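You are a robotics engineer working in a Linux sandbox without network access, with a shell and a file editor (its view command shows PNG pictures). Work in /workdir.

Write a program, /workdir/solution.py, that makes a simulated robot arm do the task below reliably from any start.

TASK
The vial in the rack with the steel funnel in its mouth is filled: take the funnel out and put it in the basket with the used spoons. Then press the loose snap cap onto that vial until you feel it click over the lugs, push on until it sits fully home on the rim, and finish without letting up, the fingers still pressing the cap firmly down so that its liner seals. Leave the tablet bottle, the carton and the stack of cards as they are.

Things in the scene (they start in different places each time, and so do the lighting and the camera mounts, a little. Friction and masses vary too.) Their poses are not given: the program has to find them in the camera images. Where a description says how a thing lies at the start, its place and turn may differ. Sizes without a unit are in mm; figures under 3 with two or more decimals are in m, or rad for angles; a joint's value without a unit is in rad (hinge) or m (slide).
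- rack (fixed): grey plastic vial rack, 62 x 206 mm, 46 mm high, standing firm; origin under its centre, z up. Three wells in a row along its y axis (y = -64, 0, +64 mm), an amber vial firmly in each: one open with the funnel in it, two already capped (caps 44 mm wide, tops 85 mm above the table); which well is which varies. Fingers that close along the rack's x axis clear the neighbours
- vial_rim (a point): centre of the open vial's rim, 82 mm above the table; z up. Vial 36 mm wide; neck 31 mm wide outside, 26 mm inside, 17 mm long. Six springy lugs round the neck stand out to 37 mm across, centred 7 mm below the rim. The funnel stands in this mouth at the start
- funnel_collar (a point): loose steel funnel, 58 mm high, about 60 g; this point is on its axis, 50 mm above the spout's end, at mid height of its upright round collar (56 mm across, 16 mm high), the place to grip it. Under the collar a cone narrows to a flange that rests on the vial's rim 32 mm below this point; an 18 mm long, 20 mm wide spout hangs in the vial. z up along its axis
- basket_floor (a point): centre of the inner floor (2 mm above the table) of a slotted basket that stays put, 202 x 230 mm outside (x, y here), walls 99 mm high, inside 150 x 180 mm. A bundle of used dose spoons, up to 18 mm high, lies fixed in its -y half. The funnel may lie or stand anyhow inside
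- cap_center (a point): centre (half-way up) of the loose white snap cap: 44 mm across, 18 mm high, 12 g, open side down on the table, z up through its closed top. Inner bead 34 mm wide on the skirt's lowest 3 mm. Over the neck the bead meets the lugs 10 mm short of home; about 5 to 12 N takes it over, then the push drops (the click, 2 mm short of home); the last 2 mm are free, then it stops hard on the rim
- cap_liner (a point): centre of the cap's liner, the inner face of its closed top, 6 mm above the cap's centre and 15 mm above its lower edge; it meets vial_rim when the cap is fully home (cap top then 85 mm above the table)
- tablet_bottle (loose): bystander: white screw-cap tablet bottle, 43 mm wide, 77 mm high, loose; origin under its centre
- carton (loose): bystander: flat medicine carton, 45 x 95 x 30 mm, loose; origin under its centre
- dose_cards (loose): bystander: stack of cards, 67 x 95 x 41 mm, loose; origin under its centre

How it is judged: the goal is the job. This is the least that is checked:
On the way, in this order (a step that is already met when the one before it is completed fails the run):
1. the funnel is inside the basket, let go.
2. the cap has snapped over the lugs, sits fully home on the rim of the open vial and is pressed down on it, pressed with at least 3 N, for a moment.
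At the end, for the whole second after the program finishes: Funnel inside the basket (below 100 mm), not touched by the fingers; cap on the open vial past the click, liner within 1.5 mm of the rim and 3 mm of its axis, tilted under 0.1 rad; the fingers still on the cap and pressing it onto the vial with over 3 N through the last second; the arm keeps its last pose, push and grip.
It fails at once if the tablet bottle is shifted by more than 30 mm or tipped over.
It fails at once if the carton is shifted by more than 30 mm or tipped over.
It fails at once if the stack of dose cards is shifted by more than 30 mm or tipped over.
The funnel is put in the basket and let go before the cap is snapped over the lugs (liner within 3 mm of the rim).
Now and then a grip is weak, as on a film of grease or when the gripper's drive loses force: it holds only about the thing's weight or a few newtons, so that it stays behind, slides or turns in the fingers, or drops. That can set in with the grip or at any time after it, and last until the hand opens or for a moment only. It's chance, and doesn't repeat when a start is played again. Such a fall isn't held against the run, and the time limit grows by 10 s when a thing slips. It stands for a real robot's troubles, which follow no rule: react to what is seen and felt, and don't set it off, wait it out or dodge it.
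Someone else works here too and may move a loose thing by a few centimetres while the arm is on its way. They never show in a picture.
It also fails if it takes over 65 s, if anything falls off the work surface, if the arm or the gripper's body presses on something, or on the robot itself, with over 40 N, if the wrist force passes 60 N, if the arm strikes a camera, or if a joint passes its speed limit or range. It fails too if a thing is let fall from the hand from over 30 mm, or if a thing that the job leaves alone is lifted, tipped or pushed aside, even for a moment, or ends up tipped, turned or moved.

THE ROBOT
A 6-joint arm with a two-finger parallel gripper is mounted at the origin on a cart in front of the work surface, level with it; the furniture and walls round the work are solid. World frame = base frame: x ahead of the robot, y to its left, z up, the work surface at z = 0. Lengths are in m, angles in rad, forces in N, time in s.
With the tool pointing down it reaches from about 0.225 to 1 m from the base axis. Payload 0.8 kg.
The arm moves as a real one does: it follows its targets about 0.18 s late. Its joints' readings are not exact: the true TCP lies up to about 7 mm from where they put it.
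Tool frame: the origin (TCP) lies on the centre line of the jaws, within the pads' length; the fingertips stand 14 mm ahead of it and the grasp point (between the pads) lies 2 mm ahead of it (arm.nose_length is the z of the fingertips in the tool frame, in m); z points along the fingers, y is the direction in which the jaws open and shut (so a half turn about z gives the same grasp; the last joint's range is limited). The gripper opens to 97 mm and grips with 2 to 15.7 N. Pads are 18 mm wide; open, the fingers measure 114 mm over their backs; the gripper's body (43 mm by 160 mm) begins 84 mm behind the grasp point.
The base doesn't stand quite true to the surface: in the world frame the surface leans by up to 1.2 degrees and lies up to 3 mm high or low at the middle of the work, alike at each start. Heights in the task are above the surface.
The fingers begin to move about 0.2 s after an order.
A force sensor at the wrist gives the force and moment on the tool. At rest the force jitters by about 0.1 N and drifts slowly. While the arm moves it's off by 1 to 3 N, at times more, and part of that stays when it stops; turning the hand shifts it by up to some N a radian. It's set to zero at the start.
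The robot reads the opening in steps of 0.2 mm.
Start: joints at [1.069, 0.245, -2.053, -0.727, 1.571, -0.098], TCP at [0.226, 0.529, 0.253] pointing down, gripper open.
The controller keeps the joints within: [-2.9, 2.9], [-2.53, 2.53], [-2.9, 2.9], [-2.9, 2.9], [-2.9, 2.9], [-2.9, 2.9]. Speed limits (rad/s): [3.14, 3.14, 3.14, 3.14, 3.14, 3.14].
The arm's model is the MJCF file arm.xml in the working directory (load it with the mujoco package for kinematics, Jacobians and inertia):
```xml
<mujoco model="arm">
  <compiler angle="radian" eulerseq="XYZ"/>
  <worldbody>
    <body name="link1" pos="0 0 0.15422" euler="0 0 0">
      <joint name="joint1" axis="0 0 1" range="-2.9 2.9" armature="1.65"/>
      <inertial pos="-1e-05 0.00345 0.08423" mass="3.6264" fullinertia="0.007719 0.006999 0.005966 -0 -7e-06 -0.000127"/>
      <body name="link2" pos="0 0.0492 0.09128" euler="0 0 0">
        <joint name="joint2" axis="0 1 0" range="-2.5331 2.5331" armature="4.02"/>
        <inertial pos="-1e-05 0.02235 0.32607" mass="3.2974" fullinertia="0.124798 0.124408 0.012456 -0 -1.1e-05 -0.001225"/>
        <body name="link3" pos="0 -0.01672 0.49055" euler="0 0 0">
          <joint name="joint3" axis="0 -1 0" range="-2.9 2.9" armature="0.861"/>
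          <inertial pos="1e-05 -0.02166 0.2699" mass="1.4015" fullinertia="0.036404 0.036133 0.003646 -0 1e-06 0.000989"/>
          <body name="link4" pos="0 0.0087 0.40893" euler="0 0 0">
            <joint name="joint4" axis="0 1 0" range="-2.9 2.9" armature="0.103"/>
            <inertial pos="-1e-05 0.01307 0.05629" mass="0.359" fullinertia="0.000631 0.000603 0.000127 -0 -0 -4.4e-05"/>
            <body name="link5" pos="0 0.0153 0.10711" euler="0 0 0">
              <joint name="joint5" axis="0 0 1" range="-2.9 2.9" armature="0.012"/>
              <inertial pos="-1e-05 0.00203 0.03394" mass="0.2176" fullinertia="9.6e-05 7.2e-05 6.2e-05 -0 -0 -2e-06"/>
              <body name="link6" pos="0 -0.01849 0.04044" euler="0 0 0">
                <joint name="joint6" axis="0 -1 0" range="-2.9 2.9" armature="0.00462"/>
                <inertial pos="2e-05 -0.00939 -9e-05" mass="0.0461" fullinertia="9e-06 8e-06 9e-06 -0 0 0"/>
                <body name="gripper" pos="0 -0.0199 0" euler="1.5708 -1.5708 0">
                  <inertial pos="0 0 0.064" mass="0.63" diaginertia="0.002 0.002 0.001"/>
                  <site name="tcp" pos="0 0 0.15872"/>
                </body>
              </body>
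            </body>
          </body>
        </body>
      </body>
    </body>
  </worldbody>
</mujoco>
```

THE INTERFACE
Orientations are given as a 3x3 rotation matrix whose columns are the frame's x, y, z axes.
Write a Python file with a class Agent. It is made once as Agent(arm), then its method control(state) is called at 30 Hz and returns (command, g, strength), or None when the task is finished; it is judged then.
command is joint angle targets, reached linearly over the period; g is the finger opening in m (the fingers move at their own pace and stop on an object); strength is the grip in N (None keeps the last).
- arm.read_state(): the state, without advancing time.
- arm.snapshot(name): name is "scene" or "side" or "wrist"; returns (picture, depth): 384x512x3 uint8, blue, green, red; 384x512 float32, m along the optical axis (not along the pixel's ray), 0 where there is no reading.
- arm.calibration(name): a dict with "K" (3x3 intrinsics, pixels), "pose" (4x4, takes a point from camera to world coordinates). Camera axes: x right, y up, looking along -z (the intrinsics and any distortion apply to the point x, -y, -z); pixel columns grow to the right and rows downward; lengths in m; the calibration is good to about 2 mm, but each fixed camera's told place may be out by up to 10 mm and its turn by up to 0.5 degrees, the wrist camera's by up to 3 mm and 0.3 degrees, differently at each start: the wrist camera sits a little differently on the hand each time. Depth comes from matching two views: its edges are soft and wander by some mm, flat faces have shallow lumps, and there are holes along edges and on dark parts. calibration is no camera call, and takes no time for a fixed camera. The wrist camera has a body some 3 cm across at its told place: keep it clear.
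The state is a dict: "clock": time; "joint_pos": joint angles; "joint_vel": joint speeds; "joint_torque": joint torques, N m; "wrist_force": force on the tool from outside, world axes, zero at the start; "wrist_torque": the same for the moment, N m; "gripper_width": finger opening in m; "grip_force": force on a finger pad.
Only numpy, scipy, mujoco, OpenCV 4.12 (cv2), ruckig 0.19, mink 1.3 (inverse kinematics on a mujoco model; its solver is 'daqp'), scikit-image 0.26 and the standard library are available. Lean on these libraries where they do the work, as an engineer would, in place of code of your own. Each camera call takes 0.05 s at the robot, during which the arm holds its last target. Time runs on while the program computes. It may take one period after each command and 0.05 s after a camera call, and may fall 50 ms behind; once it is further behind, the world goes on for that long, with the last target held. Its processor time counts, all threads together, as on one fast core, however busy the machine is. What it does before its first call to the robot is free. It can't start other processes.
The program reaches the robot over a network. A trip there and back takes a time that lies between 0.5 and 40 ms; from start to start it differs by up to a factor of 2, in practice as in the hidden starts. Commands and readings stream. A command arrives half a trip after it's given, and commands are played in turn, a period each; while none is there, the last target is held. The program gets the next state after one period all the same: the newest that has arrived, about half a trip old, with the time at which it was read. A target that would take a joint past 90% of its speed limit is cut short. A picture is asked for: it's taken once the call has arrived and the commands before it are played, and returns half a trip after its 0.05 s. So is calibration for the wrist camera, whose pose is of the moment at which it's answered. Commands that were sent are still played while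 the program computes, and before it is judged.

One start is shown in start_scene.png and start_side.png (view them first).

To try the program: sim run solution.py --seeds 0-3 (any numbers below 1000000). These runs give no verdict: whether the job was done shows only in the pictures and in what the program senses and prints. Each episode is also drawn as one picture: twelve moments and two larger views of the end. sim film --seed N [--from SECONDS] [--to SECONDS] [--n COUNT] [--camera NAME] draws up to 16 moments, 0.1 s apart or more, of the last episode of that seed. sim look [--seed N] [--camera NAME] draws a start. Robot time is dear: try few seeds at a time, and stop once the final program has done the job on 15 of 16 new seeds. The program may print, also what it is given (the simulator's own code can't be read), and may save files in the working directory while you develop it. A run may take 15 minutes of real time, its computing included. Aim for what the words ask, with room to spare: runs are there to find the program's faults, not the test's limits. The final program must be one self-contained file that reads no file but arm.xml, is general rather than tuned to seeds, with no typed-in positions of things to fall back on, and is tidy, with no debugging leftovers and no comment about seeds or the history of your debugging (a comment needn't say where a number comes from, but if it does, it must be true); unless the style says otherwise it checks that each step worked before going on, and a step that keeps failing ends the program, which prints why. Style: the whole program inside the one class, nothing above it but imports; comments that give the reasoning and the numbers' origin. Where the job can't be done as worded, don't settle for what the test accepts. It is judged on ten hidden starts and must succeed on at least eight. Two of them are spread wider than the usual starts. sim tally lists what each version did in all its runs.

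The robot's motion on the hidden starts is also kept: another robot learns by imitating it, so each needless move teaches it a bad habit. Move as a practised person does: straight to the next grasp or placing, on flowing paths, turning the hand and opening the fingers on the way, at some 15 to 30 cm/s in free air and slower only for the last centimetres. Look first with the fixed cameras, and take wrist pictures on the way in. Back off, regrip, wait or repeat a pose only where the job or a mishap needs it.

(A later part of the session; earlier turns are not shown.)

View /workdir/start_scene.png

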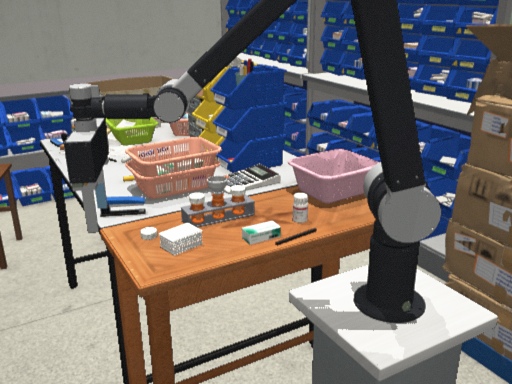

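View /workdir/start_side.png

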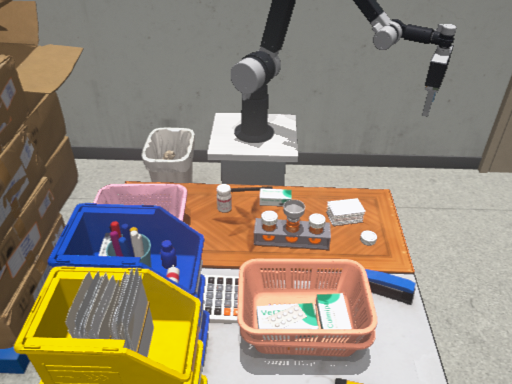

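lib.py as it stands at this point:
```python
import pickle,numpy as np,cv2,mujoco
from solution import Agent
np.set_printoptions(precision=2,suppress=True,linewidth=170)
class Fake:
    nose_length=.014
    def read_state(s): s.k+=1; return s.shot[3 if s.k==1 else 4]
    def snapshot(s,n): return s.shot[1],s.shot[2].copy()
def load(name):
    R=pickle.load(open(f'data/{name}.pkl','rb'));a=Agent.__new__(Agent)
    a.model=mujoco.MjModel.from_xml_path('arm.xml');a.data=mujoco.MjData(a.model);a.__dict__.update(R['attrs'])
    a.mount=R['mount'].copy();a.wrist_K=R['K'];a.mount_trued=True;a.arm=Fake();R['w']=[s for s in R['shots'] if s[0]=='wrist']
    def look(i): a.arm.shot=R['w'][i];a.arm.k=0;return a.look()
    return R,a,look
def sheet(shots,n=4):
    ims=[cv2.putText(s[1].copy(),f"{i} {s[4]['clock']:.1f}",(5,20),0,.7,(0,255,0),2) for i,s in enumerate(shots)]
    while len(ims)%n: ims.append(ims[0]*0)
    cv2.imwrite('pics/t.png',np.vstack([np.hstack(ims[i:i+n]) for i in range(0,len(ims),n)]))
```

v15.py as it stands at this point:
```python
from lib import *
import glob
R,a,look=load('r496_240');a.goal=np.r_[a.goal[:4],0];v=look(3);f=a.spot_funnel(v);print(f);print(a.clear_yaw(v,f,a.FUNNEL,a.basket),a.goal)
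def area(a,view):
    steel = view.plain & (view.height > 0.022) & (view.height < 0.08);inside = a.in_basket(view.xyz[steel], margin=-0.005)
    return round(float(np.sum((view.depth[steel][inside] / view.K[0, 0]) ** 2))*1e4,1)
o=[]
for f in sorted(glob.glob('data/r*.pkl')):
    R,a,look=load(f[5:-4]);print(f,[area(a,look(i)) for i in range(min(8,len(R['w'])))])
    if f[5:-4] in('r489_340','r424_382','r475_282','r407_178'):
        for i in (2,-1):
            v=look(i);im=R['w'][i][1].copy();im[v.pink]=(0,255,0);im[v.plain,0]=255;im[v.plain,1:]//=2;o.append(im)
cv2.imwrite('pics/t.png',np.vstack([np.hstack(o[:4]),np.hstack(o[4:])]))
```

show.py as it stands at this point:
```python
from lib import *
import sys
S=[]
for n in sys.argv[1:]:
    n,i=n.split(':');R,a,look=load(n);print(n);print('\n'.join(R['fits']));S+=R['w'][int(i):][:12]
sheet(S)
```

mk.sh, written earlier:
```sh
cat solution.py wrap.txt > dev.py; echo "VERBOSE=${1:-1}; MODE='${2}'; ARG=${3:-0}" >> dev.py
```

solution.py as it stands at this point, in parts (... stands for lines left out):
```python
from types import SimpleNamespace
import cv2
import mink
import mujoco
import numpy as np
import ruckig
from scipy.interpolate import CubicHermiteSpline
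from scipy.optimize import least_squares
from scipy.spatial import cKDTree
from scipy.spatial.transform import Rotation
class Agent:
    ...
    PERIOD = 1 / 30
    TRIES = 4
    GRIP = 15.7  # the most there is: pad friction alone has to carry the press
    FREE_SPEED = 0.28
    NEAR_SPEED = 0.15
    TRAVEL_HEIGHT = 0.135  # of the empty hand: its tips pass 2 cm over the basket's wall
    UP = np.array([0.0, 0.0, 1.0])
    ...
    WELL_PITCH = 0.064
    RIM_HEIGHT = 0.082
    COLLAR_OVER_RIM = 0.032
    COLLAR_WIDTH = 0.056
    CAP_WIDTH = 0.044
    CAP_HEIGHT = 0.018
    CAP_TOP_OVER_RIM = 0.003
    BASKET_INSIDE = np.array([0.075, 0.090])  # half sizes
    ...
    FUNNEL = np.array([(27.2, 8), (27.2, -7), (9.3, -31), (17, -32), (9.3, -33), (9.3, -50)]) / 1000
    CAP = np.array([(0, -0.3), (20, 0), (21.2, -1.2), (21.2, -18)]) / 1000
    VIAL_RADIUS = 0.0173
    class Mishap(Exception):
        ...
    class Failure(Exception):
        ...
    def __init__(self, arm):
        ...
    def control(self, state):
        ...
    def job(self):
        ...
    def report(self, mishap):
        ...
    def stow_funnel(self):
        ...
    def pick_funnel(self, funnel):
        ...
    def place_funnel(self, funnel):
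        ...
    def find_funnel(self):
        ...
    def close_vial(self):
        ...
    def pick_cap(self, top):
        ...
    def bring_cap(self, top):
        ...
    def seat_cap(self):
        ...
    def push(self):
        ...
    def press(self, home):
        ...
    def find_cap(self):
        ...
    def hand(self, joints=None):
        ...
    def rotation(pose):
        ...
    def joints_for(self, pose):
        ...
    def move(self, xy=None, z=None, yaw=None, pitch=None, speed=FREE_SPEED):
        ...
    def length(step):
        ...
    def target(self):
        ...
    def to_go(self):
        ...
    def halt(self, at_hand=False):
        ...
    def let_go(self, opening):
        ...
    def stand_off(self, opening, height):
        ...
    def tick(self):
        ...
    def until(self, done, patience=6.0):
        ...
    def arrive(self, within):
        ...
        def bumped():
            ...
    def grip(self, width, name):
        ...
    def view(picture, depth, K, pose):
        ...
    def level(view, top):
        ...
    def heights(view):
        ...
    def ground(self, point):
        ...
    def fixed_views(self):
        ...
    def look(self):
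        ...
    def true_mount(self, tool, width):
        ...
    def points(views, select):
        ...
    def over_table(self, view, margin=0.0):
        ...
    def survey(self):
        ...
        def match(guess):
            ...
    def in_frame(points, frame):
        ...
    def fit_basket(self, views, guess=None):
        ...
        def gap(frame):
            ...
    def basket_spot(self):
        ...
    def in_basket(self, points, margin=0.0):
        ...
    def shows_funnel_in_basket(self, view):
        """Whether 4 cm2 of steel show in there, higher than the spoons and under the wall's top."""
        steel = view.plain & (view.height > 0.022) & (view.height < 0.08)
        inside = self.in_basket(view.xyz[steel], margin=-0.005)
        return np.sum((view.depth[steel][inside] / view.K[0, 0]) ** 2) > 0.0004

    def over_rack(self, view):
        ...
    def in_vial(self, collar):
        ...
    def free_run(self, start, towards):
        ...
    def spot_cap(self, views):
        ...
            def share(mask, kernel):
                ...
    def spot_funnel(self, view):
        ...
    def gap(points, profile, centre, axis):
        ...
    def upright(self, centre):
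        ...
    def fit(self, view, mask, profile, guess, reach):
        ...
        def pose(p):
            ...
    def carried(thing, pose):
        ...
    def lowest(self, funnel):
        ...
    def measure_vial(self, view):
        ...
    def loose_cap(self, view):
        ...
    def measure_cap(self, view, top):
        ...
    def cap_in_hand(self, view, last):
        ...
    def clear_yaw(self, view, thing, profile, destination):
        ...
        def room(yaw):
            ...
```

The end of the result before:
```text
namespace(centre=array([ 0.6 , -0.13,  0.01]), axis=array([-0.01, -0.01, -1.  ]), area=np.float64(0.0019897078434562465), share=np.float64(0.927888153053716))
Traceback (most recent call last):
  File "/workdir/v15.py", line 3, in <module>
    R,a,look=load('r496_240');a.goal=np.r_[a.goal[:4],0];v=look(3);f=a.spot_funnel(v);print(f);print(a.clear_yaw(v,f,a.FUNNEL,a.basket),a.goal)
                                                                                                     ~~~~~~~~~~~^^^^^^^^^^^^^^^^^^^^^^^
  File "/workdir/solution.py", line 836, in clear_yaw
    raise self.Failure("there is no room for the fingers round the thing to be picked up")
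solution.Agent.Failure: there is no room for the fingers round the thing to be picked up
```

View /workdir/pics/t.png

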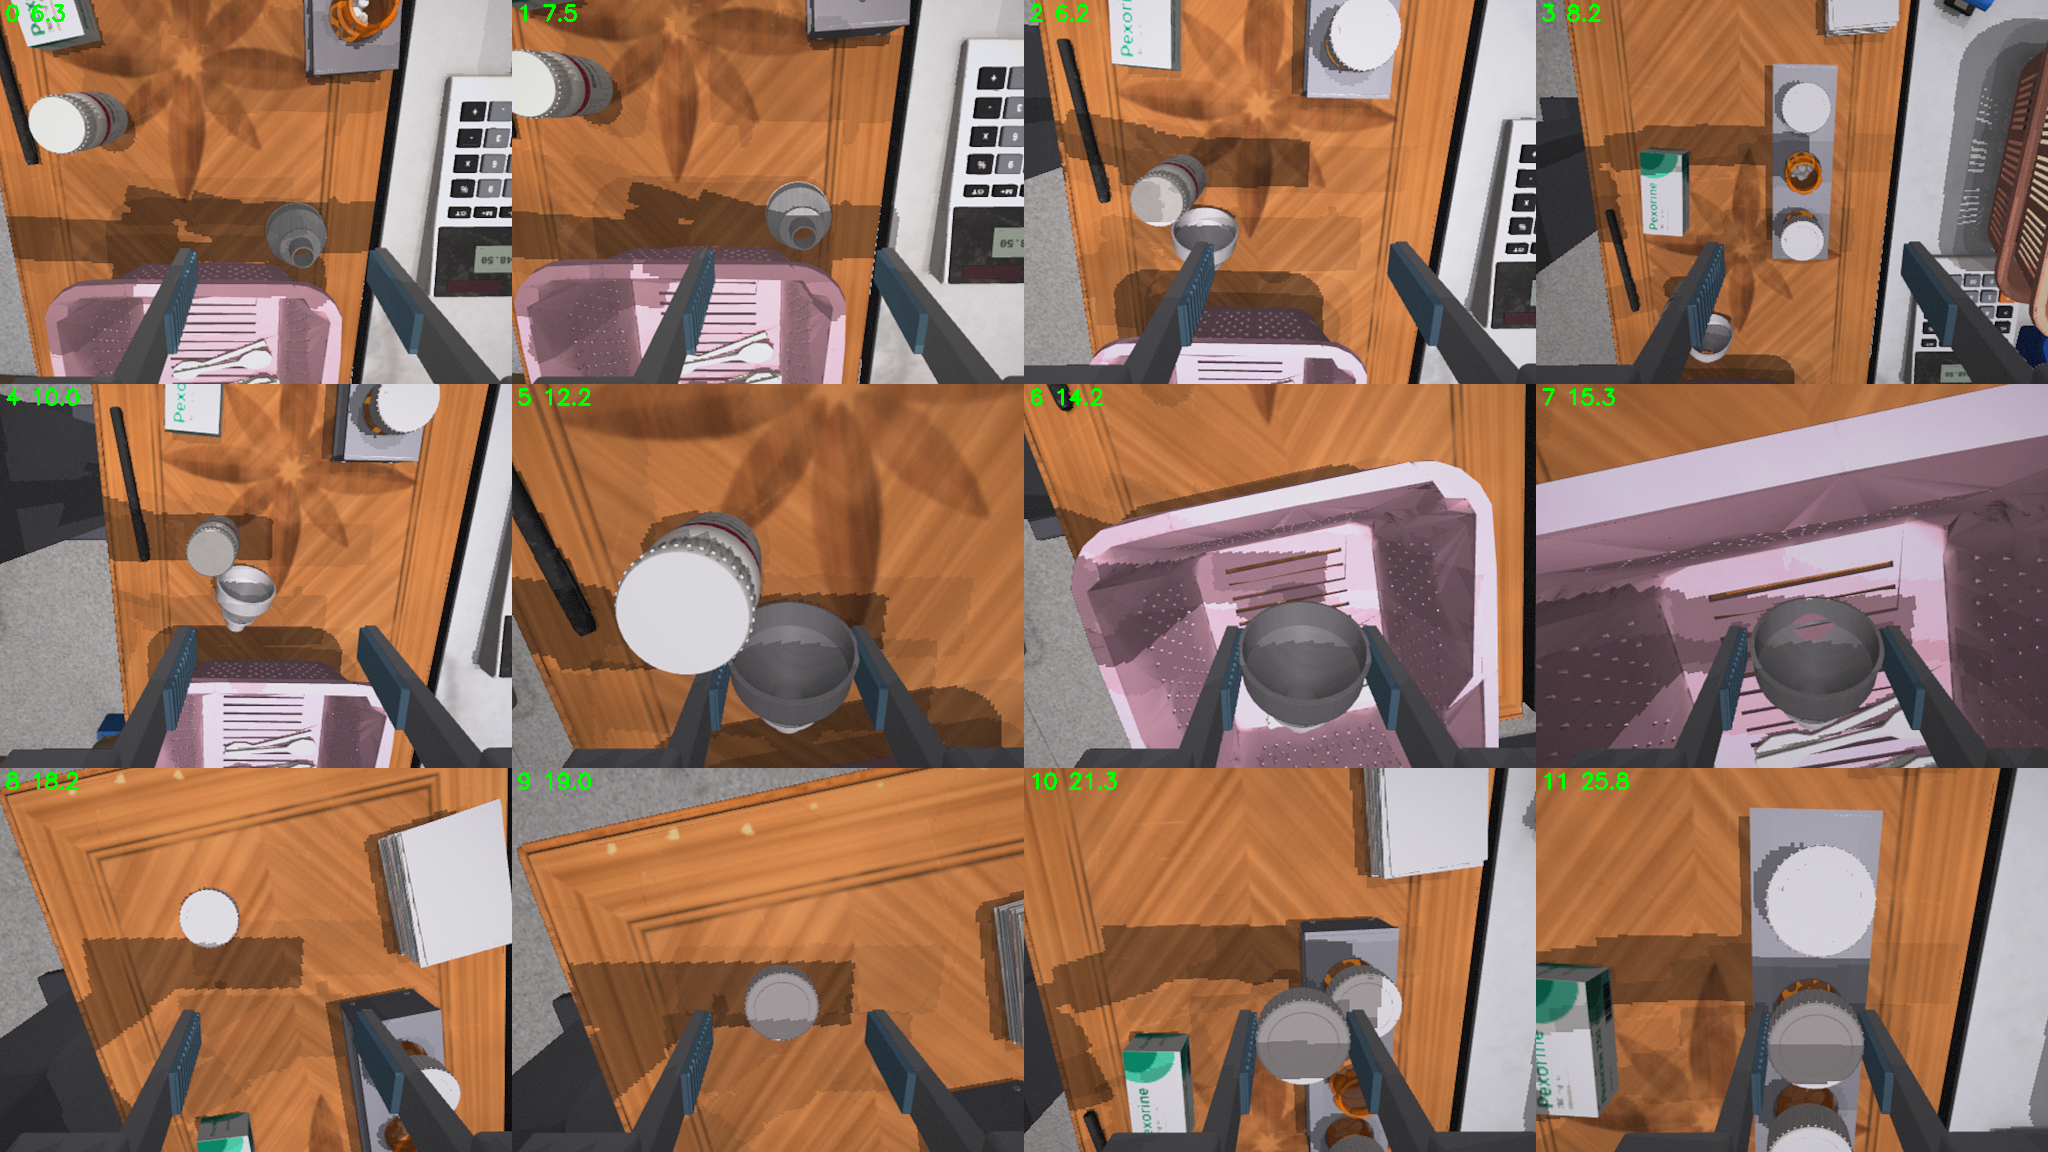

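```bash
cd /workdir; grep -n "    def " solution.py | awk '{print $3}' | sort | uniq -d; wc -l solution.py; cat > v16.py <<'E'
from lib import *
R,a,look=load('r496_240');a.goal=np.r_[a.goal[:4],0];v=look(3);f=a.spot_funnel(v)
p=v.xyz[::2,::2][v.height[::2,::2]>.005];p=p[(np.linalg.norm(p[:,:2]-f.centre[:2],axis=1)<.04)];g=a.gap(p,a.FUNNEL,f.centre,f.axis);q=(p[g>.008]-f.centre)*1e3;print(len(q),q[::len(q)//40+1],g[g>.008][::len(q)//40+1]*1e3)
E
python v16.py
```

```text
839 solution.py
483 [[-27.77 -28.61  14.74]
 [-29.37 -24.    34.9 ]
 [-38.47  -2.53  82.5 ]
 [-31.77  -1.32  89.78]
 [ -1.54  -4.62  82.36]
 [-24.16  -1.49  91.71]
 [ -7.76  -1.18  91.54]
 [-30.44  -3.64  90.68]
 [-13.96  -3.08  90.94]
 [-39.27  -4.84  91.46]
 [-22.81  -4.34  91.62]
 [ -6.23  -4.56  90.51]
 [-34.17  -5.93  91.84]
 [-17.66  -5.98  91.04]
 [ -1.01  -6.04  90.22]
 [-30.35  -7.29  91.78]
 [-13.87  -6.68  92.14]
 [  2.76  -6.81  91.2 ]
 [-25.22  -9.05  91.02]
 [ -8.78  -7.73  92.57]
 [  8.14  -8.71  90.21]
 [ -4.75  -9.78  91.39]
 [ -4.61 -11.51  90.91]
 [ 12.04 -11.02  91.04]
 [ 12.36 -13.09  90.04]
 [ 10.95 -13.9   91.17]
 [  9.55 -14.7   92.28]
 [  8.62 -16.99  91.03]
 [  7.34 -18.2   91.5 ]
 [ 10.03 -19.61  91.52]
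 [ 12.66 -20.81  91.86]
 [ 15.58 -22.84  90.94]
 [ 19.81 -24.75  90.2 ]
 [ 12.12 -36.93  77.24]
 [ 14.11 -31.08  87.9 ]
 [ 17.06 -29.09  92.82]
 [ 21.67 -32.03  90.68]
 [ 16.35 -35.54  92.42]] [14.73 21.6  43.99 45.86 32.41 44.37 41.44 46.1  41.22 51.57 43.97 40.38 49.14 42.13 40.14 47.37 42.56 41.12 44.75 42.55 40.26 41.31 40.95 41.64 40.98 42.02 43.08 42.2
 42.8  43.49 44.56 44.97 46.13 40.56 45.51 49.44 50.34 52.07]
```

```bash
cd /workdir; sed -i '3d' v15.py; python v15.py
```

View /workdir/pics/t.png

```text
data/r371_285.pkl [0.0, 0.0, 0.0, 24.0, 0.0, 0.0, 0.0, 0.0]
data/r381_213.pkl [0.0, 0.0, 0.0, 24.2, 0.0, 0.0, 0.0, 0.0]
data/r387_356.pkl [0.0, 0.0, 0.0, 24.3, 0.0, 0.0, 0.0, 0.0]
data/r388_217.pkl [0.0, 0.0, 0.0, 26.4, 0.0, 0.0, 0.0, 0.0]
data/r407_178.pkl [0.0, 0.0, 0.0, 25.8, 0.0, 0.0, 0.0, 0.0]
data/r424_382.pkl [0.0, 0.0, 0.0, 25.6, 0.0, 0.0, 0.0, 0.0]
data/r427_379.pkl [0.0, 0.0, 0.0, 25.6, 0.0, 0.0, 0.0, 0.0]
data/r435_354.pkl [0.0, 0.0, 0.0, 0.0, 0.0, 0.0, 8.1, 0.0]
data/r440_216.pkl [0.0, 0.0, 0.0, 24.7, 0.0, 0.0, 0.0, 0.0]
data/r442_276.pkl [0.0, 0.0, 0.0, 25.2, 0.0, 0.0, 0.0, 0.0]
data/r443_369.pkl [0.0, 0.0, 0.0, 24.1, 0.0, 0.0, 0.0, 0.0]
data/r446_248.pkl [0.0, 0.0, 0.0, 23.8, 0.0, 0.0, 0.0, 0.0]
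data/r447_199.pkl [0.0, 0.0, 0.1, 24.1, 0.0, 0.0, 0.0, 0.0]
data/r450_332.pkl [0.0, 0.0, 0.0, 24.9, 0.0, 0.0, 0.0, 0.0]
data/r452_290.pkl [0.0, 0.0, 0.0, 25.5, 0.0, 0.0, 0.0, 0.0]
data/r470_273.pkl [0.0, 0.0, 0.0, 24.5, 0.0, 0.0, 0.0, 0.0]
data/r475_282.pkl [0.0, 0.0, 0.0, 25.8, 0.0, 0.0, 0.0, 0.0]
data/r489_340.pkl [0.0, 0.0, 0.0, 0.0, 0.0, 0.0, 0.0, 6.0]
data/r493_367.pkl [0.0, 0.0, 0.0, 24.5, 0.0, 0.0, 0.0, 0.0]
data/r494_236.pkl [0.0, 0.0, 0.0, 24.2, 0.0, 0.0, 0.0, 0.0]
data/r496_240.pkl [0.0, 0.0, 0.0, 0.0]
data/r541_303.pkl [0.0, 0.0, 0.0, 0.0, 0.0, 0.0, 24.2, 0.0]
data/r553_208.pkl [0.0, 0.0, 0.0, 25.6, 0.0, 0.0, 0.0, 0.0]
data/r568_263.pkl [0.0, 0.0, 0.0, 25.8, 0.0, 0.0, 0.0, 0.0]
data/r576_391.pkl [0.0, 0.0, 0.0, 25.8, 0.0, 0.0, 0.0, 0.0]
```

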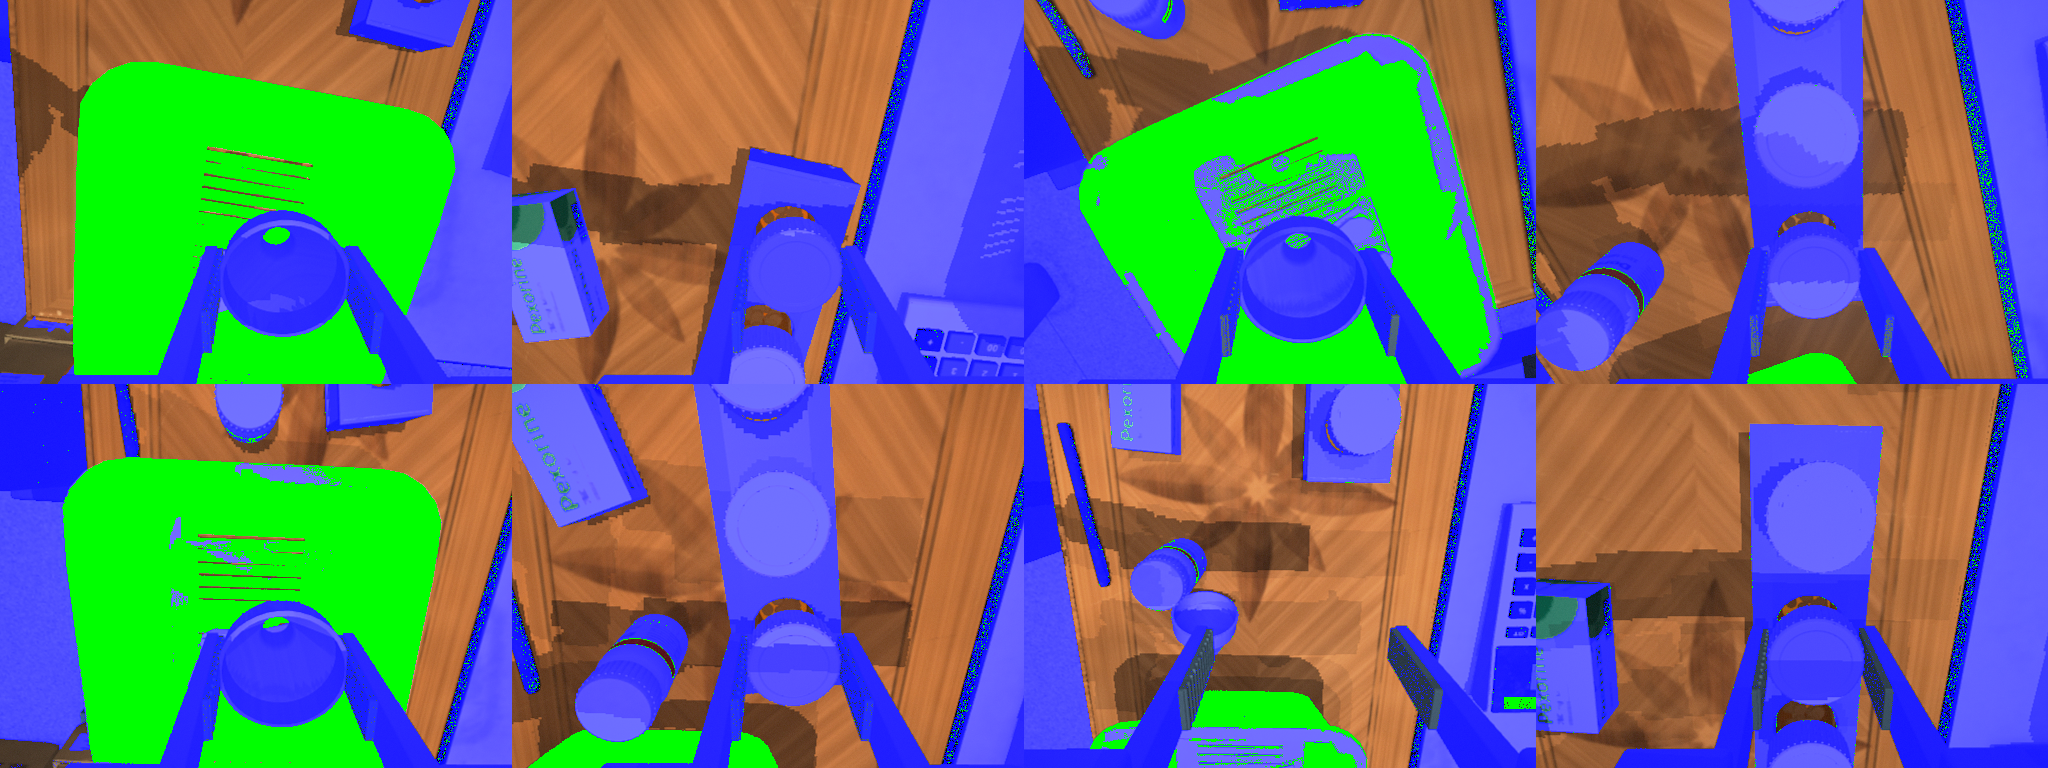

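```bash
cd /workdir; sed -i 's/Whether 4 cm2/Whether 2 cm2/; s/\*\* 2) > 0.0004/** 2) > 0.0002/' solution.py
sh mk.sh 1 C 0.27; sim run dev.py --seeds 25-26 | grep -v drawn | grep -v funnel
sh mk.sh 1 C 0.10; sim run dev.py --seeds 27 | grep -v drawn| grep -v funnel
sh mk.sh 0 F 0.17; sim run dev.py --seeds 28 | grep -v drawn
```

```text
seed 25: ran (24.72 s, 0.12 s of it while the program computed)
  peaks (forces smoothed over 0.04 s; joint_speed as a share of its limit): {'wrist_N': 10.6, 'joint_speed': 0.5}
  printed:
    inject 12.775 [468.  129.4 126.6]
    13.3 s: the fingers have lost their hold.
    r378_263 mount [1.  2.5] F [-3.7  0.9 10.2] rim [624.6 -79.9  81.4] True
    weak [ 4.6 13. ] 13 5.5
    vial [624.6 -79.9  81.4] d[-2.3 -0.   0. ]
    10.00 cap [372.  252.6  15.8] d[ -6.5 -11.2   1.9] ax[  0.4   0.7 100. ] A13.7 s0.99 hand[385.6 205.8 124. ] 8ms
    10.51 cap [373.5 253.   16.6] d[1.6 0.4 0.7] ax[  0.9   1.4 100. ] A14.2 s1.00 hand[376.7 255.3  67.5] 8ms
    14.12 cap [575.7  28.4  16.7] d[ 2.2  1.6 -0.5] ax[  1.    0.9 100. ] A14.6 s0.99 hand[591.2 -35.2 149.9] 8ms
    14.71 cap [575.7  29.1  16.5] d[ 0.   0.7 -0.2] ax[  1.1  -1.  100. ] A13.7 s0.98 hand[588.7 -15.7 153. ] 12ms
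    16.39 cap [578.3  27.7  15.8] d[ 2.6 -1.4 -0.7] ax[  1.5   0.1 100. ] A10.4 s1.00 hand[577.7  29.5  64.2] 8ms
    18.94 cap [613.  -50.9 128.6] d[0.2 0.5 0.1] ax[ -1.5   1.2 100. ] A13.4 s1.00 hand[612.9 -51.4 128.5] 8ms
    23.42 cap [625.1 -80.2  84.1] d[-0.4  0.2  0. ] ax[ -1.    0.5 100. ] A13.6 s1.00 hand[625.5 -80.9  84. ] 8ms
seed 26: ran (22.74 s, 0.23 s of it while the program computed)
  peaks (forces smoothed over 0.04 s; joint_speed as a share of its limit): {'wrist_N': 10.92, 'joint_speed': 0.27}
  printed:
    inject 12.3167 [591.7 335.3  85. ]
    12.8 s: the fingers have lost their hold.
    r595_353 mount [1.4 1.2] F [-3.4  0.3  9.8] rim [579.9  66.4  81.1] True
    vial [579.9  66.4  81.1] d[-0.5 -1.1  0. ]
    10.20 cap [591.5 346.4  12.9] d[-3.6 -7.4  4.6] ax[  1.4   2.2 100. ] A15.1 s0.95 hand[590.8 295.6 126.7] 8ms
    10.72 cap [591.9 343.   13.3] d[ 0.4 -3.4  0.4] ax[  0.6   1.2 100. ] A14.4 s1.00 hand[594.1 347.5  59.5] 8ms
    14.92 cap None [661.1 368.8  12.2] hand[642.4 310.2 143.8] 12ms
    14.92 cap [663.4 361.2  13.1] d[ 5.3  1.4 -0.5] ax[  0.5   1.  100. ] A14.3 s0.82 hand[642.4 310.2 143.8] 12ms
    15.48 cap None [663.4 361.2  13.1] hand[662.6 362.2  70.1] 12ms
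    15.48 cap [660.1 359.3  13.9] d[ 2.1  2.6 -0.6] ax[  0.5   1.  100. ] A14.2 s0.97 hand[662.6 362.2  70.1] 12ms
    18.12 cap [597.6 129.3 121.4] d[ 0.2 -1.1 -1.7] ax[  1.7   1.2 100. ] A13.5 s1.00 hand[597.4 130.3 123.1] 8ms
    21.43 cap [580.9  66.5  83.6] d[-0.1  0.2 -0. ] ax[ -0.    0.6 100. ] A13.8 s1.00 hand[580.7  67.4  85.4] 8ms
2 run
seed 27: ran (22.98 s, 0.11 s of it while the program computed)
  peaks (forces smoothed over 0.04 s; joint_speed as a share of its limit): {'wrist_N': 15.86, 'joint_speed': 0.23}; upsets: ['cap was moved 32 mm at 1.3 s']
  printed:
    inject 13.3333 [544.6 198.8 118.9]
    13.9 s: the fingers have lost their hold.
    r490_359 mount [-1.  -1.1] F [-3.6 -0.   9.8] rim [591.9 113.5  78.4] True
    vial [591.9 113.5  78.4] d[-1.8 -0.6  0. ]
    10.36 cap [467.  364.7  11.1] d[-23.4   5.2  -4. ] ax[  0.5   1.2 100. ] A14.3 s0.99 hand[492.6 298.5 125.4] 12ms
    11.03 cap [467.  363.2  12.8] d[-0.1 -1.5  1.7] ax[  0.1   0.9 100. ] A14.2 s1.00 hand[473.3 365.4  57.4] 8ms
    13.47 cap [556.  175.7 119.8] d[ 0.1 -0.8 -1.1] ax[  0.3   0.9 100. ] A13.6 s1.00 hand[556.  176.5 120.9] 7ms
    14.75 cap [492.9 229.6  12.7] d[ 2.5  2.1 -0.4] ax[  0.4   1.6 100. ] A21.2 s0.98 hand[592.5 114.4 142.4] 12ms
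    15.63 cap [491.9 230.5  12.8] d[-1.   0.9  0. ] ax[  0.4   1.7 100. ] A14.5 s0.99 hand[529.  189.1 147.1] 12ms
    16.22 cap [493.2 229.1  11.3] d[ 1.4 -1.4 -1.5] ax[ -0.    0.8 100. ] A14.0 s1.00 hand[495.3 231.2  89.1] 8ms
    18.40 cap [547.1 166.8 126.3] d[ 0.  -0.8  1.8] ax[ -0.4   0.1 100. ] A13.7 s1.00 hand[547.  167.7 124.5] 8ms
    21.68 cap [592.6 113.7  81.1] d[-0.   0.  -0.1] ax[  0.4   0.6 100. ] A13.9 s1.00 hand[592.6 114.5  79.3] 8ms
1 run
seed 28: ran (25.82 s, 0.85 s of it while the program computed)
  peaks (forces smoothed over 0.04 s; joint_speed as a share of its limit): {'wrist_N': 10.87, 'joint_speed': 0.2}
  printed:
    inject 5.475 [577.5 -46.4 173.1]
    6.0 s: the fingers have lost their hold.
    8.4 s: the funnel is not where it was seen.
    r540_396 mount [-2.  2.] F [-4.7 -0.7 10.4] rim [610.5 127.8  78.4] True
1 run
```

```bash
cd /workdir; python show.py r540_396:2 r595_353:6 | head -32
```

View /workdir/pics/t.png

```text
r540_396
2.64 funnel [612.1 126.8 108.5] d[  7.5 -10.6   4.4] ax[  0.6   1.  100. ] A22.5 s0.99 hand[577.6 161.8 188.1] 12ms
3.81 funnel [613.2 127.2 110.4] d[1.1 0.4 1.9] ax[  0.2   1.2 100. ] A21.8 s1.00 hand[613.1 127.1 110.6] 8ms
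vial [610.5 127.8  78.4] d[-2.7  0.6  0. ]
6.84 funnel None [610.5 127.8 110.4] hand[ 532.8 -228.1  166.1] 4ms
6.84 funnel [396.8 -47.6  39.6] d[-11.3  20.3  -2.6] ax[-37.8  42.3  82.4] A9.9 s0.77 hand[ 532.8 -228.1  166.1] 16ms
8.39 funnel None [396.8 -47.6  39.6] hand[416.9 -74.3 157.9] 16ms
8.86 funnel None [610.5 127.8 110.4] hand[399.8 -51.9 154.7] 4ms
8.86 funnel [514.2 -45.8   6.3] d[ -0.2 -15.6 -20.8] ax[  -0.2   -0.2 -100. ] A27.0 s0.91 hand[399.8 -51.9 154.7] 16ms
10.15 funnel [515.  -45.6   5.9] d[ 0.8  0.2 -0.4] ax[  -1.2    0.8 -100. ] A19.7 s0.92 hand[485.7 -47.6 153.6] 8ms
11.93 funnel [515.6 -46.1   7.2] d[ 0.6 -0.5  1.3] ax[  -0.3    0.3 -100. ] A27.5 s0.98 hand[515.7 -45.8  16.2] 8ms
14.16 funnel [ 529.7 -234.   110.7] d[-0.1  0.1 -0.1] ax[  -0.4    0.5 -100. ] A27.5 s0.99 hand[ 529.9 -233.8  119.7] 8ms
18.23 cap [544.  381.7  11.7] d[  3.4 -15.1   5.4] ax[  0.9   0.7 100. ] A14.0 s0.99 hand[539.4 333.8 128. ] 12ms
18.73 cap [544.4 381.8  12.3] d[0.4 0.1 0.6] ax[  0.6   1.  100. ] A14.4 s1.00 hand[541.9 387.8  63.7] 8ms
21.14 cap [592.9 194.9 118.5] d[ 0.1 -0.2 -1.4] ax[  0.9   0.8 100. ] A13.5 s1.00 hand[592.8 195.1 119.9] 8ms
24.51 cap [611.1 127.9  80.8] d[-0.4 -0.1  0. ] ax[ -0.2   0.9 100. ] A13.8 s1.00 hand[611.3 128.2  82.2] 4ms
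r595_353
2.78 funnel [580.2  66.9 112.7] d[ 1.4 -9.6  7.5] ax[  1.2   1.9 100. ] A22.7 s0.99 hand[557.3 100.6 186.3] 12ms
3.97 funnel [580.4  67.4 113.1] d[0.2 0.6 0.4] ax[  0.   2. 100.] A22.9 s1.00 hand[580.5  67.  114.3] 8ms
vial [579.9  66.4  81.1] d[-0.5 -1.1  0. ]
6.28 funnel [ 558.  -230.3  154.8] d[-0.1 -0.   0.1] ax[  0.3   2.1 100. ] A22.7 s1.00 hand[ 558.3 -230.8  155.9] 8ms
10.20 cap [591.5 346.4  12.9] d[-3.6 -7.4  4.6] ax[  1.4   2.2 100. ] A15.1 s0.95 hand[590.8 295.6 126.7] 8ms
10.72 cap [591.9 343.   13.3] d[ 0.4 -3.4  0.4] ax[  0.6   1.2 100. ] A14.4 s1.00 hand[594.1 347.5  59.5] 8ms
14.92 cap None [661.1 368.8  12.2] hand[642.4 310.2 143.8] 12ms
14.92 cap [663.4 361.2  13.1] d[ 5.3  1.4 -0.5] ax[  0.5   1.  100. ] A14.3 s0.82 hand[642.4 310.2 143.8] 12ms
15.48 cap None [663.4 361.2  13.1] hand[662.6 362.2  70.1] 12ms
15.48 cap [660.1 359.3  13.9] d[ 2.1  2.6 -0.6] ax[  0.5   1.  100. ] A14.2 s0.97 hand[662.6 362.2  70.1] 12ms
18.12 cap [597.6 129.3 121.4] d[ 0.2 -1.1 -1.7] ax[  1.7   1.2 100. ] A13.5 s1.00 hand[597.4 130.3 123.1] 8ms
21.43 cap [580.9  66.5  83.6] d[-0.1  0.2 -0. ] ax[ -0.    0.6 100. ] A13.8 s1.00 hand[580.7  67.4  85.4] 8ms
```

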